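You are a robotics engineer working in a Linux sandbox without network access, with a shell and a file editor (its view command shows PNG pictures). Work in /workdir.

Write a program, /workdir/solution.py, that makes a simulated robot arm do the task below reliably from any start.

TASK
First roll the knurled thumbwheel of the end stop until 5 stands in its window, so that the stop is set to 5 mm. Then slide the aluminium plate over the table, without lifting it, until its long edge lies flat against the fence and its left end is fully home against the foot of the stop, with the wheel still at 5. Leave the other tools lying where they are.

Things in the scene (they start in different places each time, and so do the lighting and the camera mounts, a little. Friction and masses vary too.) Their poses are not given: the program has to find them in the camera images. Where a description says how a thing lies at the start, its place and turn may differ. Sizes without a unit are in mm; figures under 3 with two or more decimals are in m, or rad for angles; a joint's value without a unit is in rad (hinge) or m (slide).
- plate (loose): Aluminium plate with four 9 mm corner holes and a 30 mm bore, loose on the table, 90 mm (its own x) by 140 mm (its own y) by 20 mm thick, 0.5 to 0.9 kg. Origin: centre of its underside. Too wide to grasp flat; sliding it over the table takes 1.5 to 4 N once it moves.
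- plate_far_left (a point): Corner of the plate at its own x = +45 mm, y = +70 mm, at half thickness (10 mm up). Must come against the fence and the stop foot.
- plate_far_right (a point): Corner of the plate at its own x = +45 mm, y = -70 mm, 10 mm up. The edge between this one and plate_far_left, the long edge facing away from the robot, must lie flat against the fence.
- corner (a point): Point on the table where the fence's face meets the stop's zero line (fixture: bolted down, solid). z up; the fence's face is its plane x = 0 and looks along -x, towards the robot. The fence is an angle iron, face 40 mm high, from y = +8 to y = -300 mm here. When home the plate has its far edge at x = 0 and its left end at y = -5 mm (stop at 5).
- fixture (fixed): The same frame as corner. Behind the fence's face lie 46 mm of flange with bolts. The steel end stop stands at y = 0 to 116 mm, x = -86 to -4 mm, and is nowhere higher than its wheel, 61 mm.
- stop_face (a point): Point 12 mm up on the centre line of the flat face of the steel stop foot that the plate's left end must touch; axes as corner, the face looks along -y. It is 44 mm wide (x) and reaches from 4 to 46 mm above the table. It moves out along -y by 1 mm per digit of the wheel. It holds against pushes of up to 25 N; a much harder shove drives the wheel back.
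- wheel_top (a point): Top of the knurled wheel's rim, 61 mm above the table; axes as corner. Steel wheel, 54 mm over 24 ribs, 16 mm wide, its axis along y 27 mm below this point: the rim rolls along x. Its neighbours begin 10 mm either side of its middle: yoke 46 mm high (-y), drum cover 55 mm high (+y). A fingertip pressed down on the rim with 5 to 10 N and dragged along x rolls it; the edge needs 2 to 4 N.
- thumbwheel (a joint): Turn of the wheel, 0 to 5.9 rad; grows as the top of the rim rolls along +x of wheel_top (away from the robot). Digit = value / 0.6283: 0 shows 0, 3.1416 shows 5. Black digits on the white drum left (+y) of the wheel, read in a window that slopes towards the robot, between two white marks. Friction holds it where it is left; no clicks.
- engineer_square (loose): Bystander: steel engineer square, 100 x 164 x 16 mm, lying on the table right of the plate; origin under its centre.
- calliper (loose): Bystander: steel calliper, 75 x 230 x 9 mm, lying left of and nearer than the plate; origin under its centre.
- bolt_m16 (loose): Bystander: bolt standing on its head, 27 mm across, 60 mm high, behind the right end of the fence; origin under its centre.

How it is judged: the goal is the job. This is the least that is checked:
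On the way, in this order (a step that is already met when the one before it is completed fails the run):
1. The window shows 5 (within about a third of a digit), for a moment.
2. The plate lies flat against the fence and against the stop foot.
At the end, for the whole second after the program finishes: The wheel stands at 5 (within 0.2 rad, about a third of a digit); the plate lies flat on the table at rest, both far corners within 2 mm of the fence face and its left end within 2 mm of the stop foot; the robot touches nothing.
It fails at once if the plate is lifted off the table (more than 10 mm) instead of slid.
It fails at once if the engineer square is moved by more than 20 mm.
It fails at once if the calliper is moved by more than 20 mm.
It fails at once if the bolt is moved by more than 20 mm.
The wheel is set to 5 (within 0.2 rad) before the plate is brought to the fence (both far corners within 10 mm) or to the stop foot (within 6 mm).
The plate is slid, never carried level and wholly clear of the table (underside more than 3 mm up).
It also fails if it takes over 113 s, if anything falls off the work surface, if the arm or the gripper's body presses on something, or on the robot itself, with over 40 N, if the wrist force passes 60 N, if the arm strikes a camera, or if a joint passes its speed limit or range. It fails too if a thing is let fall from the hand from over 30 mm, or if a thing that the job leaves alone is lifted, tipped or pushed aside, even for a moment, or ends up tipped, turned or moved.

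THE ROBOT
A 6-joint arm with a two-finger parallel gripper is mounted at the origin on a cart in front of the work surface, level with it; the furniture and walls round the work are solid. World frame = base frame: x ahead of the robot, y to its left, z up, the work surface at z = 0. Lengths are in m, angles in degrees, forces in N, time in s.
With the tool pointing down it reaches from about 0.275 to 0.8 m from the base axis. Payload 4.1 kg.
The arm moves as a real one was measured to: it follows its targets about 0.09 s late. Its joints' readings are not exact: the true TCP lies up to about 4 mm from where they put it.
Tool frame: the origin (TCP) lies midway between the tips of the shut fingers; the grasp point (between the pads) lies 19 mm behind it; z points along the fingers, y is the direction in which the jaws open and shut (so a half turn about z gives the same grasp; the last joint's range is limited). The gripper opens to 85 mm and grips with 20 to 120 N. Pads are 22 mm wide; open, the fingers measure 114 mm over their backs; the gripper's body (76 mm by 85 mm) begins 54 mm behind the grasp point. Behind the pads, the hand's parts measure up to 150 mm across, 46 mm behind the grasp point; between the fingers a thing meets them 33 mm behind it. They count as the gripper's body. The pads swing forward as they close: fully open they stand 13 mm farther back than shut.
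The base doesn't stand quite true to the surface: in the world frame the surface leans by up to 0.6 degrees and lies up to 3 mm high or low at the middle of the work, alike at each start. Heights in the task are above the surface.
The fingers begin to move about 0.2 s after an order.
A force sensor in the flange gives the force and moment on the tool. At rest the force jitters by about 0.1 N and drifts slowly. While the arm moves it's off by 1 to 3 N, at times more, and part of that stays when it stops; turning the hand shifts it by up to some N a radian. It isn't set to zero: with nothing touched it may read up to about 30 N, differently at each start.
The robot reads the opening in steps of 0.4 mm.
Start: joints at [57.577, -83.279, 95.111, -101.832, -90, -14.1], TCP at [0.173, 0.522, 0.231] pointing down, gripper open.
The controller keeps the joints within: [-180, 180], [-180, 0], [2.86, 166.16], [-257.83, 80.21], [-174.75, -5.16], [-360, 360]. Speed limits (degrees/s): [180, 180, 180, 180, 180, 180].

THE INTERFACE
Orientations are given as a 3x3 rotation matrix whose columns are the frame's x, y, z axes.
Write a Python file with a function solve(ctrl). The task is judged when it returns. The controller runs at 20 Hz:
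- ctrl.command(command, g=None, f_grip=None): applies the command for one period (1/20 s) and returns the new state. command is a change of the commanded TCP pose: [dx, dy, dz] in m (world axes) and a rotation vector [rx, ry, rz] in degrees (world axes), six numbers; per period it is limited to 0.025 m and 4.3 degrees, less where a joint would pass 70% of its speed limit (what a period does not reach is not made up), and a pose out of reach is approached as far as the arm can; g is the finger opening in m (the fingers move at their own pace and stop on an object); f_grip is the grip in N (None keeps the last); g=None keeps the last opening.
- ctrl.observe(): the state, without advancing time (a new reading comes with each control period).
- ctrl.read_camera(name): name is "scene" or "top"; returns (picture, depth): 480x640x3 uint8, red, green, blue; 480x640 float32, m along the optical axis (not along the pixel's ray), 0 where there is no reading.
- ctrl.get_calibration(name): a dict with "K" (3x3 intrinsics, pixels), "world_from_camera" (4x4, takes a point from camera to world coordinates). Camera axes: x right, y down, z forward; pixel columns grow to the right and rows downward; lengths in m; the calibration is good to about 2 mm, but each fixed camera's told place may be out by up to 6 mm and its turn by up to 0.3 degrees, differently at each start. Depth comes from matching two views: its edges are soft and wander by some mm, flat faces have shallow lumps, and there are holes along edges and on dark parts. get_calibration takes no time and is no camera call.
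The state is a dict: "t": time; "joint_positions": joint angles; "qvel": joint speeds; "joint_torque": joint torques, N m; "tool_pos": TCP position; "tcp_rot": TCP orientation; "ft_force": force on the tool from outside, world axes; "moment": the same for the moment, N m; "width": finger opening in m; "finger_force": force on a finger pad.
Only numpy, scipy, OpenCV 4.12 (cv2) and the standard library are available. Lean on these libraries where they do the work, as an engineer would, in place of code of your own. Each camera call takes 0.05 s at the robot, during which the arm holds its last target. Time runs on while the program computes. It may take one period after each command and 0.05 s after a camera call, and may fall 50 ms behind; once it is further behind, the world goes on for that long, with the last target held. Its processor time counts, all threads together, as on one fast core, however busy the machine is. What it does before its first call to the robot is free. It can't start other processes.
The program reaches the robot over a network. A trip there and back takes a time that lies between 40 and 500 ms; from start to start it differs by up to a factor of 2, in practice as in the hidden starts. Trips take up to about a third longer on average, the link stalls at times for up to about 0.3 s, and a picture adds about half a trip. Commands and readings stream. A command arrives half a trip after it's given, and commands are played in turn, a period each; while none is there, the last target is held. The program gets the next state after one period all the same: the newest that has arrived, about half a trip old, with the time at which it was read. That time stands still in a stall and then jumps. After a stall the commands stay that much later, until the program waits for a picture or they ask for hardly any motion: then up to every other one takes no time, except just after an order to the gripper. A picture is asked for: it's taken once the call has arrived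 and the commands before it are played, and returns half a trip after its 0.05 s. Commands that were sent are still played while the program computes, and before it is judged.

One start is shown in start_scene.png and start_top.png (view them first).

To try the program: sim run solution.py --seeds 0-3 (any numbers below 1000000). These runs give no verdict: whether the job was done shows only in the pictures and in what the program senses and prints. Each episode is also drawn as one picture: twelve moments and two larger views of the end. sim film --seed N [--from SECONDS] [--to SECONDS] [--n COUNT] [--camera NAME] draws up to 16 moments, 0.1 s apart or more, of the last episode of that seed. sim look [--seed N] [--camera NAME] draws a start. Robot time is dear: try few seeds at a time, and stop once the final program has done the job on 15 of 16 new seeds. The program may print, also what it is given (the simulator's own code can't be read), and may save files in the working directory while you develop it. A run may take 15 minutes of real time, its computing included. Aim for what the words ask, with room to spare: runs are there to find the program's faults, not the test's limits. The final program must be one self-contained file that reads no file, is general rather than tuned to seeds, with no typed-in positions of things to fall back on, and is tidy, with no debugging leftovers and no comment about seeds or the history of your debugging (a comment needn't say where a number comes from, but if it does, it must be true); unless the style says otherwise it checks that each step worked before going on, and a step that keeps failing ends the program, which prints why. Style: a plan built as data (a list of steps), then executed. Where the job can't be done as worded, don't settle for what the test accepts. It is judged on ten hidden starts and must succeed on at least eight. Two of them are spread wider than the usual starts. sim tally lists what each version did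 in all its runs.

View /workdir/start_scene.png

View /workdir/start_top.png

```bash
cd /workdir; ls -la; sim --help; sim run --help; sim look --help; sim film --help; nproc; python3 -c "import cv2,scipy;print(cv2.__version__,scipy.__version__)"; python3 -c "import matplotlib"
```

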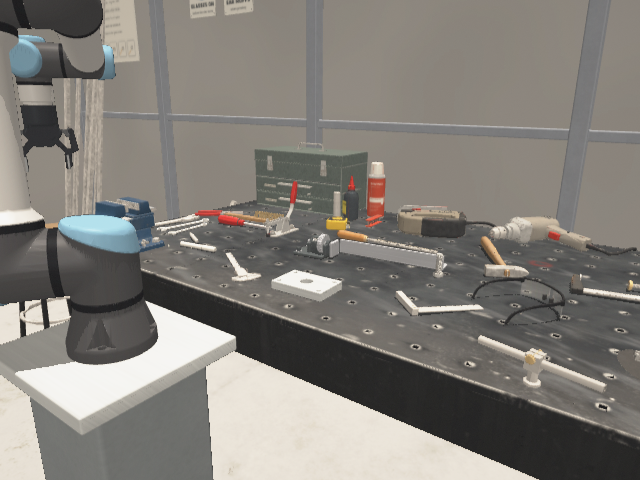

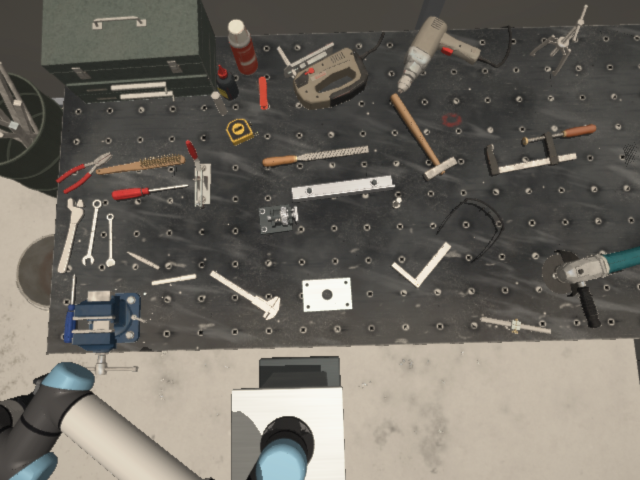

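```text
total 740
drwxr-xr-x  3 agent agent   4096 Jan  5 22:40 .
drwxr-xr-x 23 root  root    4096 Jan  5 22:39 ..
drwxr-xr-x  2 agent agent   4096 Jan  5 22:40 pics
-rw-r--r--  1 agent agent 364200 Jan  1  1970 start_scene.png
-rw-r--r--  1 agent agent 380869 Jan  1  1970 start_top.png
usage: sim [-h] {run,look,film,tally} ...

positional arguments:
  {run,look,film,tally}

options:
  -h, --help            show this help message and exit
usage: sim run [-h] [--seeds SEEDS] [--film] program

positional arguments:
  program

options:
  -h, --help     show this help message and exit
  --seeds SEEDS
  --film
usage: sim look [-h] [--seed SEED] [--camera CAMERA]

options:
  -h, --help       show this help message and exit
  --seed SEED
  --camera CAMERA
usage: sim film [-h] [--seed SEED] [--from START] [--to STOP] [--n N]
                [--camera CAMERA]

options:
  -h, --help       show this help message and exit
  --seed SEED
  --from START
  --to STOP
  --n N
  --camera CAMERA
4
4.12.0 1.16.1
Traceback (most recent call last):
  File "<string>", line 1, in <module>
    import matplotlib
ModuleNotFoundError: No module named 'matplotlib'
```

```bash
cd /workdir; mkdir -p data; cat > grab.py <<'E'
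import numpy as np, time, pickle
def solve(ctrl):
    d={}
    for n in ('top','scene'):
        fr=[ctrl.read_camera(n) for _ in range(6)]
        d[n]=dict(rgb=np.array([f[0] for f in fr]),dep=np.array([f[1] for f in fr]),cal=ctrl.get_calibration(n))
    s=ctrl.observe(); print(s); print(d['top']['cal'],d['scene']['cal'])
    tag='%d'%(abs(d['top']['cal']['world_from_camera'][0][3])*1e6)
    print(tag)
    pickle.dump(d,open('data/g_%s.pkl'%tag,'wb'))
E
sim run grab.py --seeds 0-3; ls data pics; sim look --seed 0; sim look --seed 0 --camera foo
```

```text
seed 0: ran (6.82 s)
  peaks (forces smoothed over 0.04 s; joint_speed as a share of its limit): {'wrist_N': 0.03, 'joint_speed': 0.0}
  printed:
    {'t': 5.375, 'joint_positions': array([  57.57675802,  -83.27872797,   95.11076481, -101.83155975,
            -89.99952291,  -14.10026216]), 'qvel': array([0.02207092, 0.00180243, 0.04267368, 0.05648859, 0.0788288 ,
           0.02160614]), 'joint_torque': array([-2.57962237e-01, -2.79826223e+01, -2.27365716e+01, -2.59085081e+00,
            2.79439455e-02, -1.42990013e-02]), 'tool_pos': array([0.17288565, 0.52210541, 0.23130126]), 'tcp_rot': array([[ 3.14373220e-01,  9.49299467e-01, -1.14933064e-05],
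           [ 9.49299467e-01, -3.14373220e-01, -2.56416360e-06],
           [-6.04734688e-06, -1.01044853e-05, -1.00000000e+00]]), 'ft_force': array([  4.81768483,   9.10000583, -15.04218699]), 'moment': array([ 0.22563572, -0.27858436, -0.09965578]), 'finger_force': 0.0, 'width': 0.08523900000000001}
    {'K': array([[456.02683348,   0.        , 318.38825714],
           [  0.        , 456.02683348, 239.36313973],
           [  0.        ,   0.        ,   1.        ]]), 'world_from_camera': array([[ 2.62864940e-03, -9.89215564e-01,  1.46443364e-01,
             3.76376013e-01],
           [-9.99996545e-01, -2.60009388e-03,  3.86408683e-04,
            -8.50246652e-02],
           [-1.47498898e-06, -1.46443874e-01, -9.89218981e-01,
             1.36604152e+00],
           [ 0.00000000e+00,  0.00000000e+00,  0.00000000e+00,
             1.00000000e+00]])} {'K': array([[471.97584544,   0.        , 328.52725936],
           [  0.        , 471.97584544, 240.75187219],
           [  0.        ,   0.        ,   1.        ]]), 'world_from_camera': array([[ 0.56651842, -0.24746482,  0.78601402, -0.39252471],
           [-0.82326799, -0.12844574,  0.55292993, -0.77648888],
           [-0.03587055, -0.96034517, -0.27649675,  0.3942574 ],
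           [ 0.        ,  0.        ,  0.        ,  1.        ]])}
    376376
seed 1: ran (7.18 s)
  peaks (forces smoothed over 0.04 s; joint_speed as a share of its limit): {'wrist_N': 0.03, 'joint_speed': 0.0}
  printed:
    {'t': 5.7417, 'joint_positions': array([  57.57675802,  -83.27941552,   95.11076481, -101.83224729,
            -90.00089801,  -14.1009497 ]), 'qvel': array([ 0.04524984,  0.03053097, -0.0368465 ,  0.03233681, -0.0656894 ,
            0.07494224]), 'joint_torque': array([-2.09377050e-01, -2.80569506e+01, -2.27632483e+01, -2.57127096e+00,
           -2.41148083e-02, -3.26964432e-03]), 'tool_pos': array([0.17289251, 0.52210397, 0.23130886]), 'tcp_rot': array([[ 3.14361829e-01,  9.49303239e-01,  2.16334076e-05],
           [ 9.49303240e-01, -3.14361829e-01,  4.82642632e-06],
           [ 1.13824597e-05,  1.90194197e-05, -1.00000000e+00]]), 'ft_force': array([ 1.04469016, -8.43767677, -3.89547264]), 'moment': array([-0.09159422,  0.02909088, -0.096693  ]), 'finger_force': 0.0, 'width': 0.08523900000000001}
    {'K': array([[456.02683348,   0.        , 318.38825714],
           [  0.        , 456.02683348, 239.36313973],
           [  0.        ,   0.        ,   1.        ]]), 'world_from_camera': array([[-0.01915188, -0.99233621,  0.12207399,  0.37613013],
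           [-0.99981418,  0.01874089, -0.00451417, -0.09570578],
           [ 0.00219179, -0.12213776, -0.99251074,  1.3615364 ],
           [ 0.        ,  0.        ,  0.        ,  1.        ]])} {'K': array([[471.97584544,   0.        , 328.52725936],
           [  0.        , 471.97584544, 240.75187219],
           [  0.        ,   0.        ,   1.        ]]), 'world_from_camera': array([[ 0.57193868, -0.23268583,  0.78660247, -0.37634058],
           [-0.82025161, -0.15220911,  0.55137981, -0.75810963],
           [-0.00857021, -0.96056738, -0.2779152 ,  0.3968857 ],
           [ 0.        ,  0.        ,  0.        ,  1.        ]])}
    376130
seed 2: ran (6.01 s)
  peaks (forces smoothed over 0.04 s; joint_speed as a share of its limit): {'wrist_N': 0.03, 'joint_speed': 0.0}
  printed:
    {'t': 4.5917, 'joint_positions': array([  57.57675802,  -83.27872797,   95.11076481, -101.83155975,
            -90.00021046,  -14.1009497 ]), 'qvel': array([-0.00274379,  0.02482116,  0.00571693, -0.0355922 , -0.01094088,
           -0.04054524]), 'joint_torque': array([ -0.18043812, -27.96622108, -22.71040087,  -2.56335371,
            -0.07695723,  -0.14750624]), 'tool_pos': array([0.17288842, 0.52210365, 0.23130126]), 'tcp_rot': array([[ 3.14361829e-01,  9.49303240e-01, -1.36398040e-06],
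           [ 9.49303240e-01, -3.14361829e-01, -8.99819462e-06],
           [-8.97079868e-06,  1.53385790e-06, -1.00000000e+00]]), 'ft_force': array([ -0.38314186,  -3.33769388, -12.8440288 ]), 'moment': array([ 0.10674619,  0.17917013, -0.05298161]), 'finger_force': 0.0, 'width': 0.08523900000000001}
    {'K': array([[456.02683348,   0.        , 318.38825714],
           [  0.        , 456.02683348, 239.36313973],
           [  0.        ,   0.        ,   1.        ]]), 'world_from_camera': array([[-0.02920029, -0.98937999,  0.14238884,  0.36254423],
           [-0.99953204,  0.03019995,  0.00486414, -0.10329127],
           [-0.00911262, -0.14218017, -0.98979885,  1.39045664],
           [ 0.        ,  0.        ,  0.        ,  1.        ]])} {'K': array([[471.97584544,   0.        , 328.52725936],
           [  0.        , 471.97584544, 240.75187219],
           [  0.        ,   0.        ,   1.        ]]), 'world_from_camera': array([[ 0.57240317, -0.23346359,  0.78603394, -0.39714734],
           [-0.81997067, -0.16104936,  0.54928245, -0.77680699],
           [-0.00164719, -0.95893579, -0.28361846,  0.40287177],
           [ 0.        ,  0.        ,  0.        ,  1.        ]])}
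    362544
seed 3: ran (4.79 s, 0.05 s of it while the program computed)
  peaks (forces smoothed over 0.04 s; joint_speed as a share of its limit): {'wrist_N': 0.03, 'joint_speed': 0.0}
  printed:
    {'t': 3.3667, 'joint_positions': array([  57.57675802,  -83.27941552,   95.11076481, -101.83155975,
            -89.99952291,  -14.1009497 ]), 'qvel': array([-0.05188043, -0.00513921,  0.04137561, -0.01411426, -0.06115413,
            0.01108246]), 'joint_torque': array([-1.08725446e-01, -2.80244984e+01, -2.27700832e+01, -2.58607758e+00,
           -1.09613525e-01, -2.11619764e-02]), 'tool_pos': array([0.17288521, 0.52210472, 0.23130766]), 'tcp_rot': array([[ 3.14361829e-01,  9.49303240e-01, -5.05927536e-06],
           [ 9.49303240e-01, -3.14361829e-01,  7.56516238e-06],
           [ 5.59119010e-06, -7.18098477e-06, -1.00000000e+00]]), 'ft_force': array([ 4.18493124, -0.09316866,  0.49266505]), 'moment': array([ 0.00037674, -0.05898513, -0.03147441]), 'finger_force': 0.0, 'width': 0.08523900000000001}
    {'K': array([[456.02683348,   0.        , 318.38825714],
           [  0.        , 456.02683348, 239.36313973],
           [  0.        ,   0.        ,   1.        ]]), 'world_from_camera': array([[-0.01243313, -0.99151974,  0.12936002,  0.37776934],
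           [-0.99990209,  0.01315915,  0.00475912, -0.10370659],
           [-0.00642103, -0.12928818, -0.99158627,  1.38529768],
           [ 0.        ,  0.        ,  0.        ,  1.        ]])} {'K': array([[471.97584544,   0.        , 328.52725936],
           [  0.        , 471.97584544, 240.75187219],
           [  0.        ,   0.        ,   1.        ]]), 'world_from_camera': array([[ 0.59132949, -0.21159101,  0.7781765 , -0.38757343],
           [-0.8061474 , -0.18064523,  0.56346577, -0.76513982],
           [ 0.02134958, -0.96051889, -0.2773944 ,  0.40711332],
           [ 0.        ,  0.        ,  0.        ,  1.        ]])}
    377769
4 run
data:
g_362544.pkl
g_376130.pkl
g_376376.pkl
g_377769.pkl

pics:
picture: /workdir/pics/look_1.png
refused: cameras: scene, top
```

```bash
cd /workdir; ls pics; cat > v.py <<'E'
import numpy as np,cv2,pickle
rows=[];rows2=[]
for t in ['376376','376130','362544','377769']:
    d=pickle.load(open('data/g_%s.pkl'%t,'rb'))
    a=d['top']['rgb'].mean(0)[140:340,200:460]; b=d['scene']['rgb'].mean(0)[190:330,230:490]
    rows.append(cv2.resize(a,None,fx=3,fy=3,interpolation=cv2.INTER_CUBIC));rows2.append(cv2.resize(b,None,fx=3,fy=3,interpolation=cv2.INTER_CUBIC))
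    print(d['top']['rgb'].astype(float).std(0).mean(), np.median(d['top']['dep'].std(0)[140:340,200:460]))
for n,r in (('a',rows),('b',rows2)):
    cv2.imwrite('pics/%s.png'%n,np.vstack([np.hstack(r[:2]),np.hstack(r[2:])])[...,::-1].clip(0,255).astype(np.uint8))
E
python3 v.py
```

View /workdir/pics/a.png

View /workdir/pics/b.png

View /workdir/pics/look_1.png

```text
look_1.png
0.3166296825113455 0.003010828
0.32640528910527616 0.00299516
0.32356408473443315 0.003048922
0.32173217676821925 0.0030622901
```

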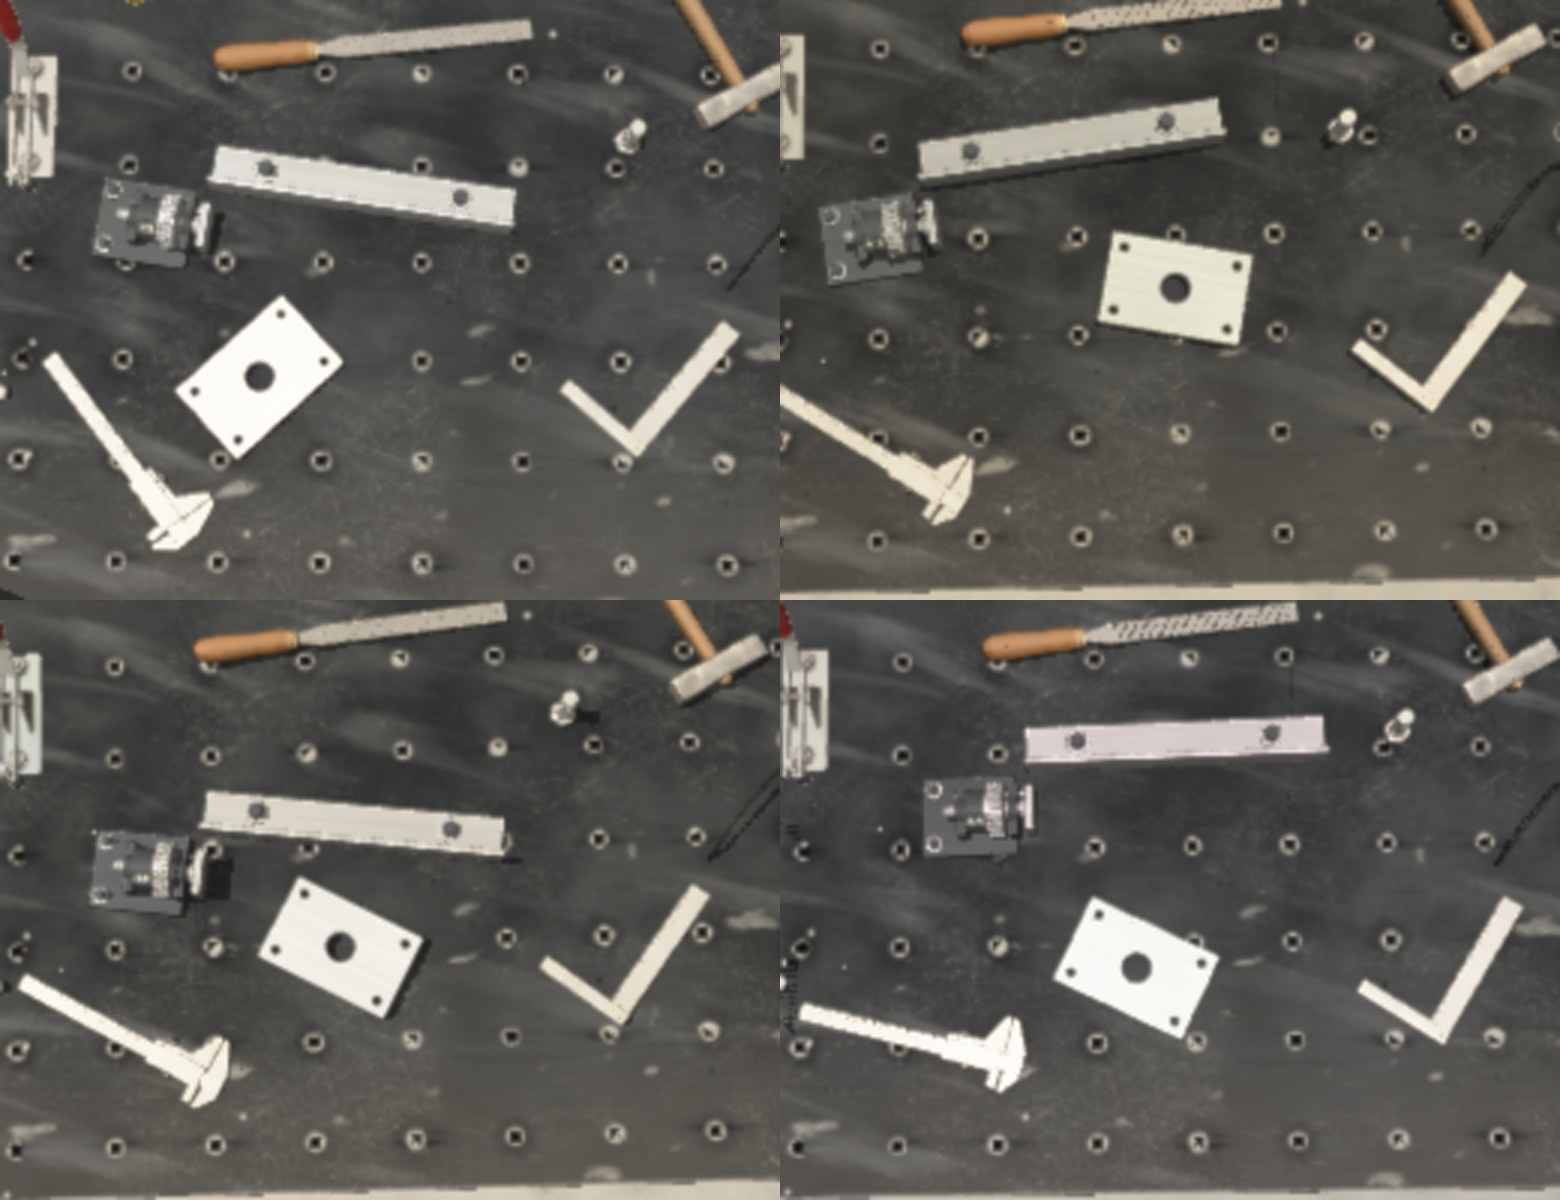

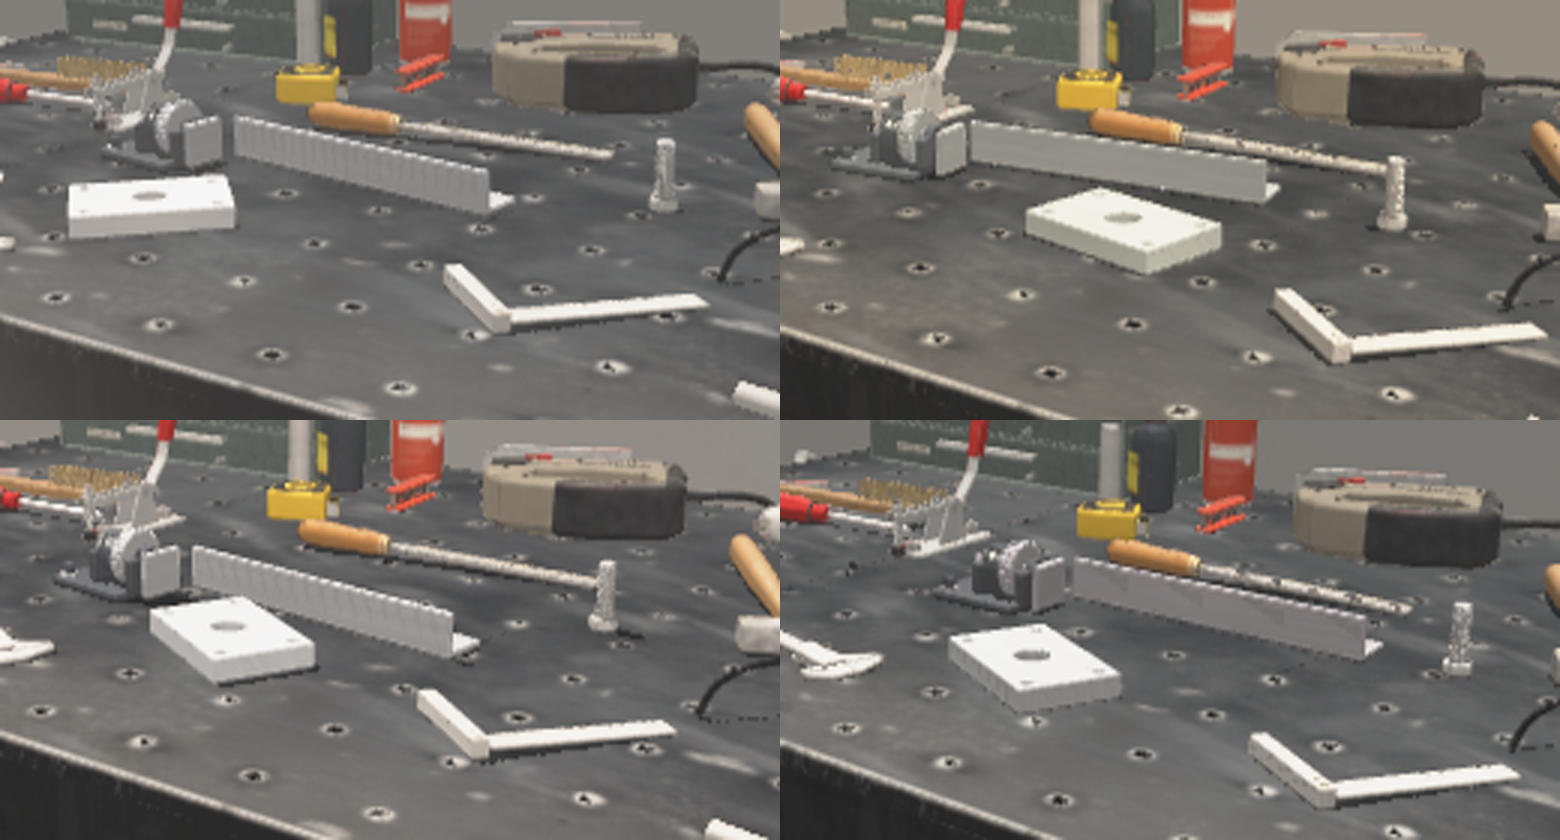

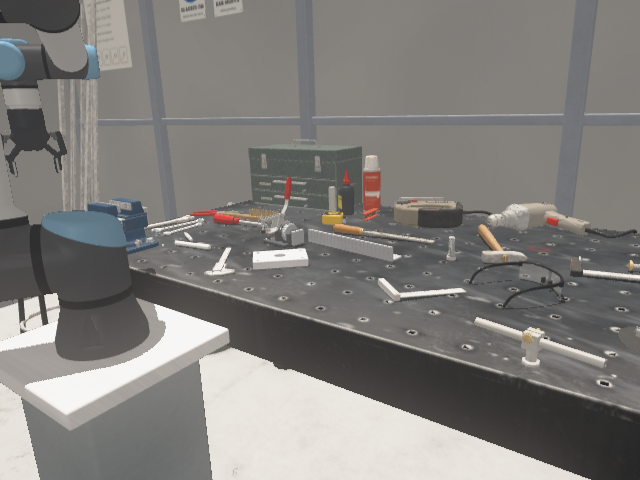

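```bash
cd /workdir; cat > v.py <<'E'
import numpy as np,cv2,pickle
rows=[];rows2=[];r3=[]
for t,c,c2 in zip(['376376','376130','362544','377769'],[(252,214),(233,219),(250,230),(266,212)],[(286,235),(277,237),(273,239),(308,241)]):
    d=pickle.load(open('data/g_%s.pkl'%t,'rb'))
    a=d['top']['rgb'].mean(0)[c[1]-20:c[1]+20,c[0]-25:c[0]+25]; b=d['scene']['rgb'].mean(0)[c2[1]-20:c2[1]+20,c2[0]-25:c2[0]+25]
    rows.append(cv2.resize(a,None,fx=14,fy=14,interpolation=cv2.INTER_NEAREST));rows2.append(cv2.resize(b,None,fx=14,fy=14,interpolation=cv2.INTER_NEAREST))
    D=d['top']['dep']; K=d['top']['cal']['K'];T=d['top']['cal']['world_from_camera']
    n=(D>0).sum(0); z=D.sum(0)/np.maximum(n,1)
    v,u=np.mgrid[:480,:640]; P=np.stack([(u-K[0,2])/K[0,0]*z,(v-K[1,2])/K[1,1]*z,z],-1)@T[:3,:3].T+T[:3,3]
    h=cv2.applyColorMap(((P[...,2]+.02)/.09*255).clip(0,255).astype(np.uint8),cv2.COLORMAP_TURBO);h[n==0]=0
    r3.append(cv2.resize(h[140:340,200:460,::-1],None,fx=3,fy=3,interpolation=cv2.INTER_NEAREST))
for n,r in (('a',rows),('b',rows2),('c',r3)):
    cv2.imwrite('pics/%s.png'%n,np.vstack([np.hstack(r[:2]),np.hstack(r[2:])])[...,::-1].clip(0,255).astype(np.uint8))
E
python3 v.py
```

View /workdir/pics/a.png

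View /workdir/pics/b.png

View /workdir/pics/c.png

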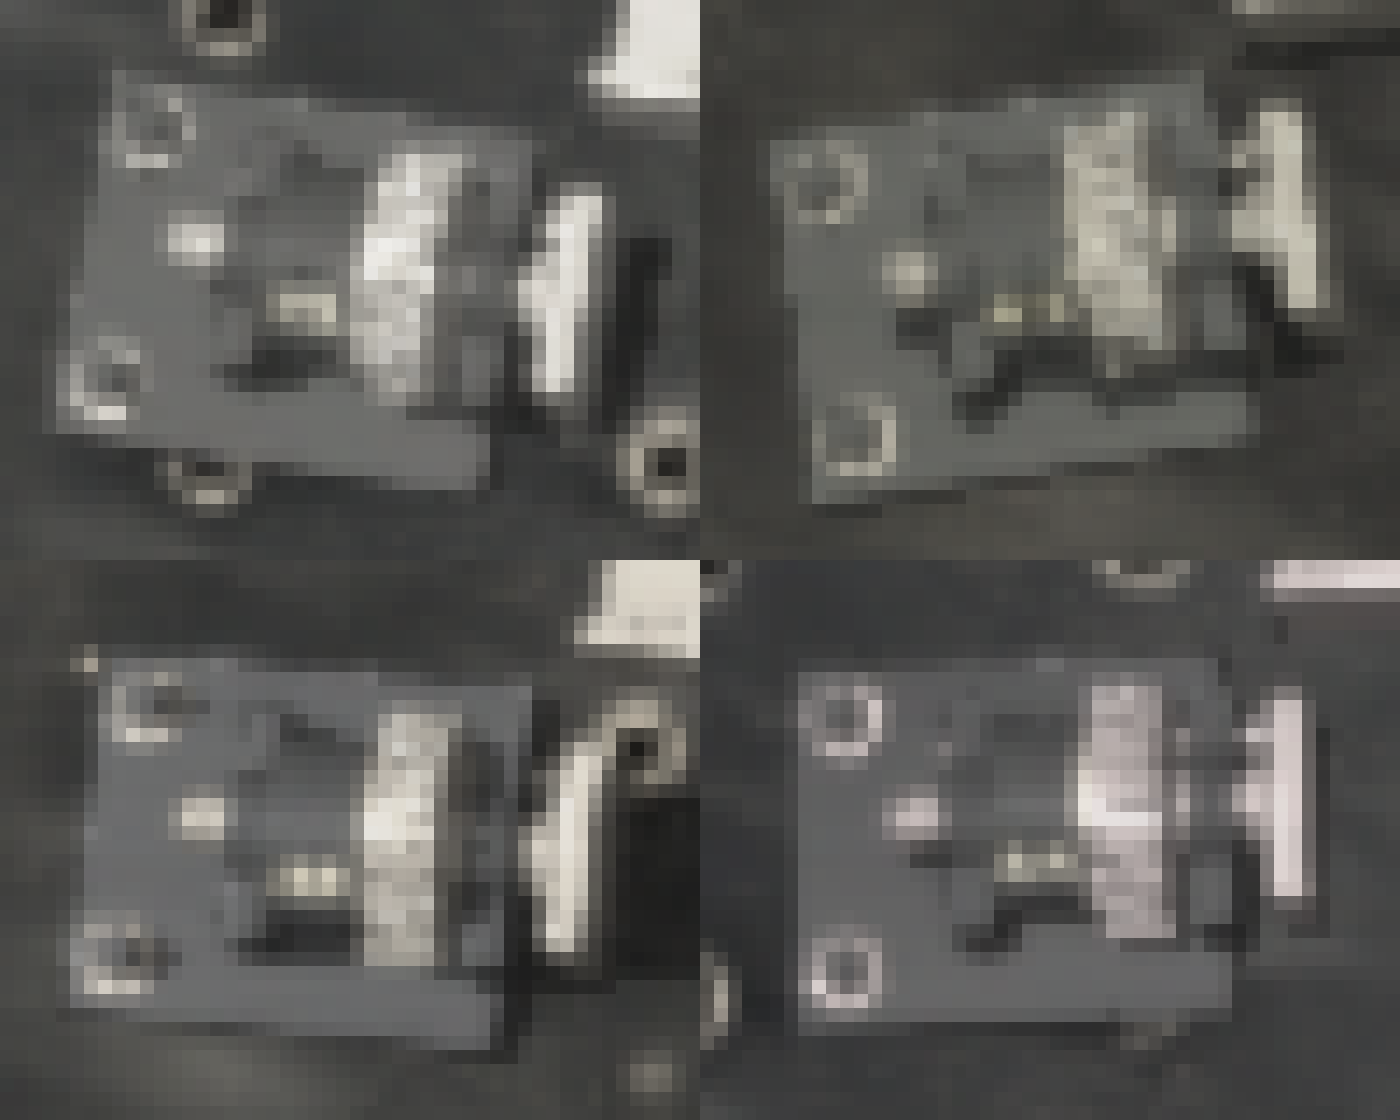

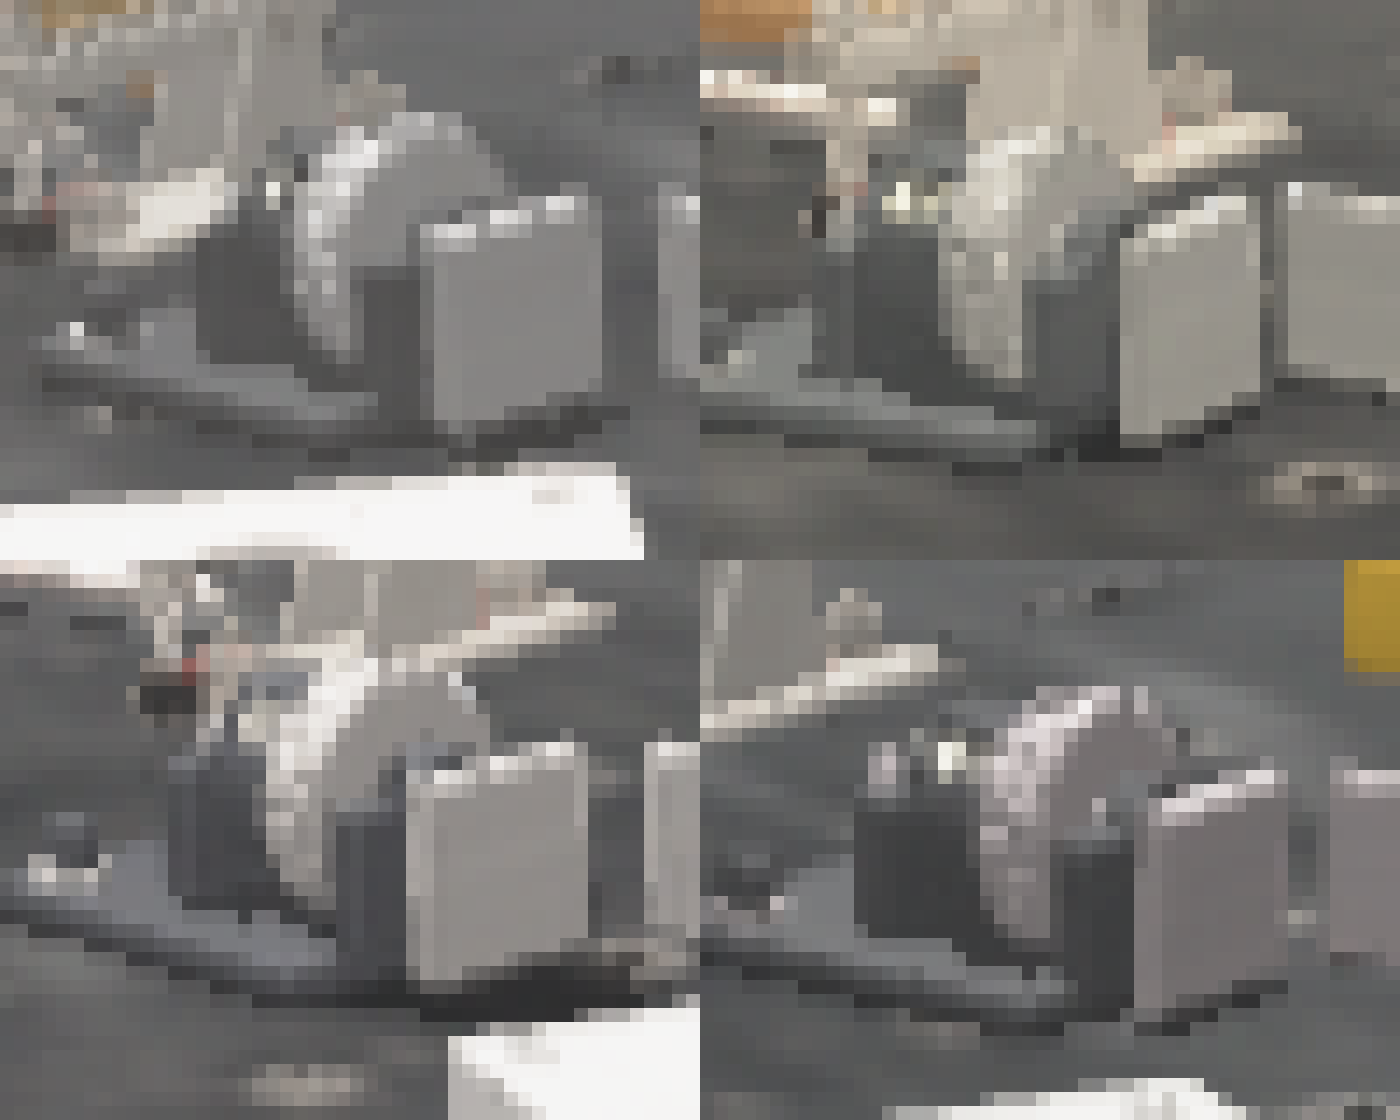

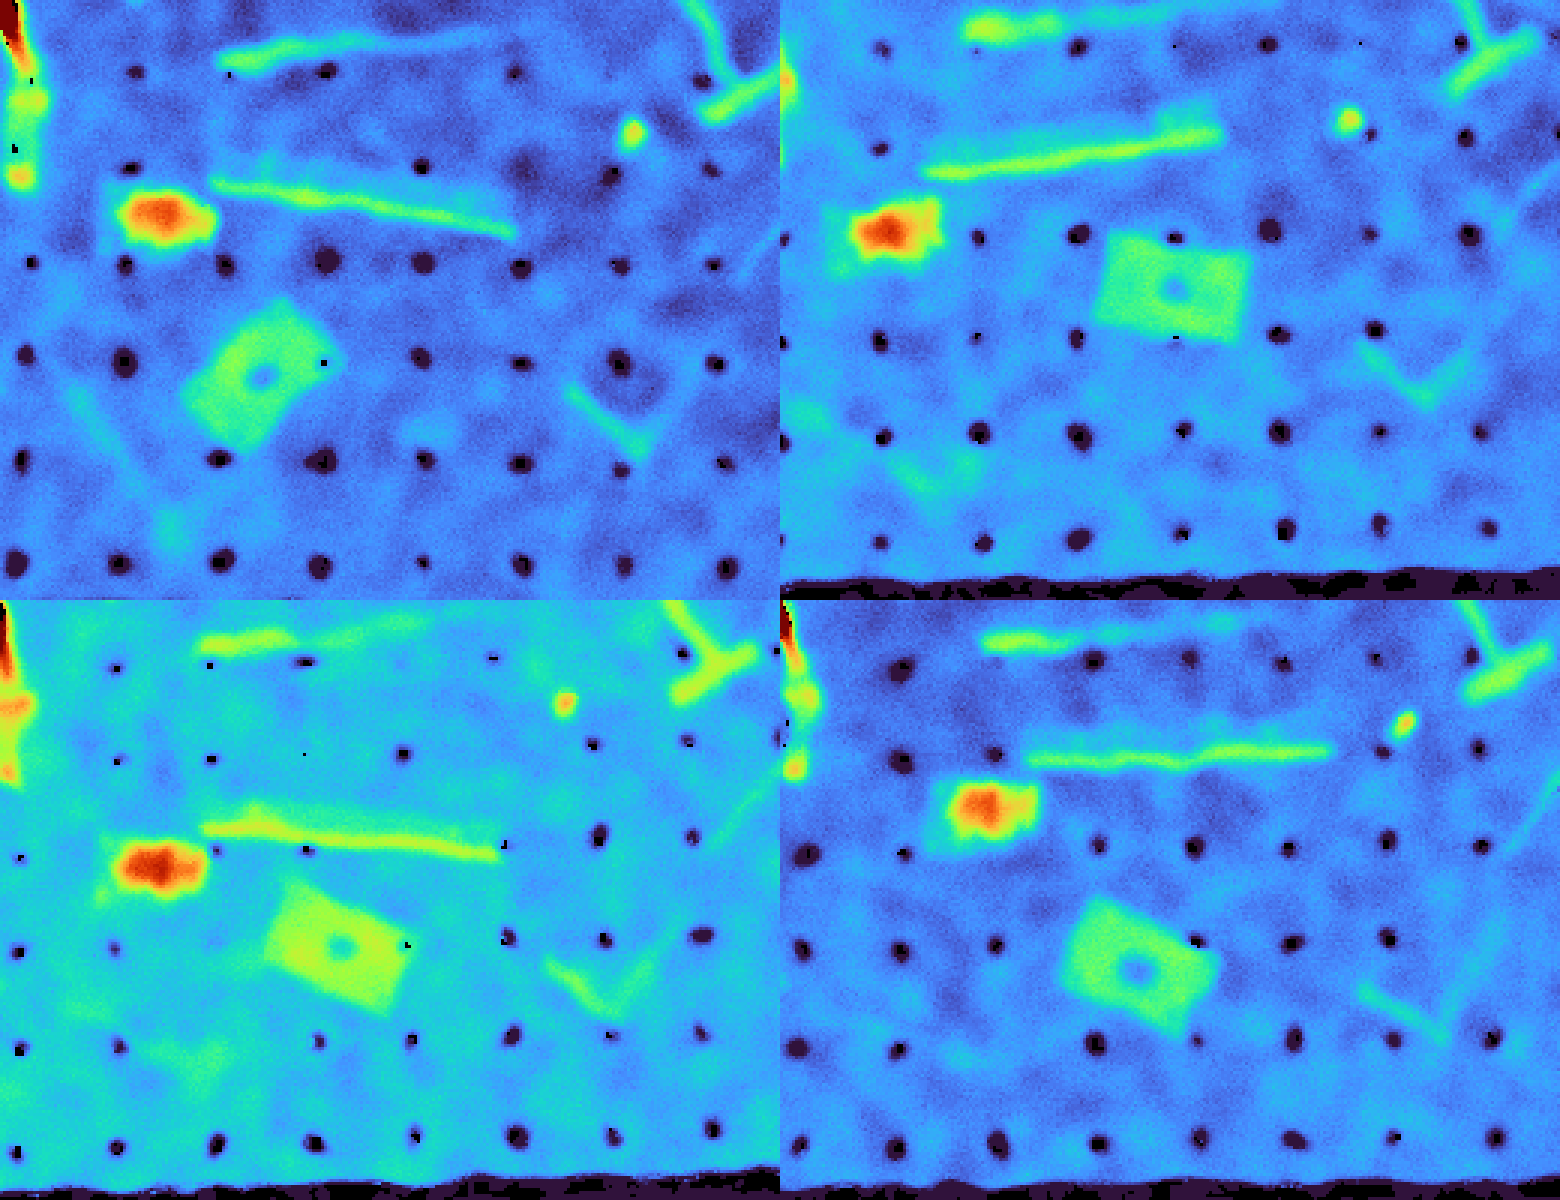

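```bash
cd /workdir; for s in $(seq 4 23); do sim look --seed $s --camera top; done | tail -2; python3 - <<'E'
import cv2,numpy as np
im=[cv2.imread('pics/look_%d.png'%i) for i in range(2,22)]
print(im[0].shape)
im=[cv2.resize(i[130:360,180:480],None,fx=1.25,fy=1.25) for i in im]
cv2.imwrite('pics/a.png',np.vstack([np.hstack(im[i*4:i*4+4]) for i in range(5)]))
E
```

View /workdir/pics/a.png

```text
picture: /workdir/pics/look_21.png
picture: /workdir/pics/look_22.png
[ WARN:0@0.013] global loadsave.cpp:275 findDecoder imread_('pics/look_2.png'): can't open/read file: check file path/integrity
Traceback (most recent call last):
  File "<stdin>", line 3, in <module>
AttributeError: 'NoneType' object has no attribute 'shape'
```

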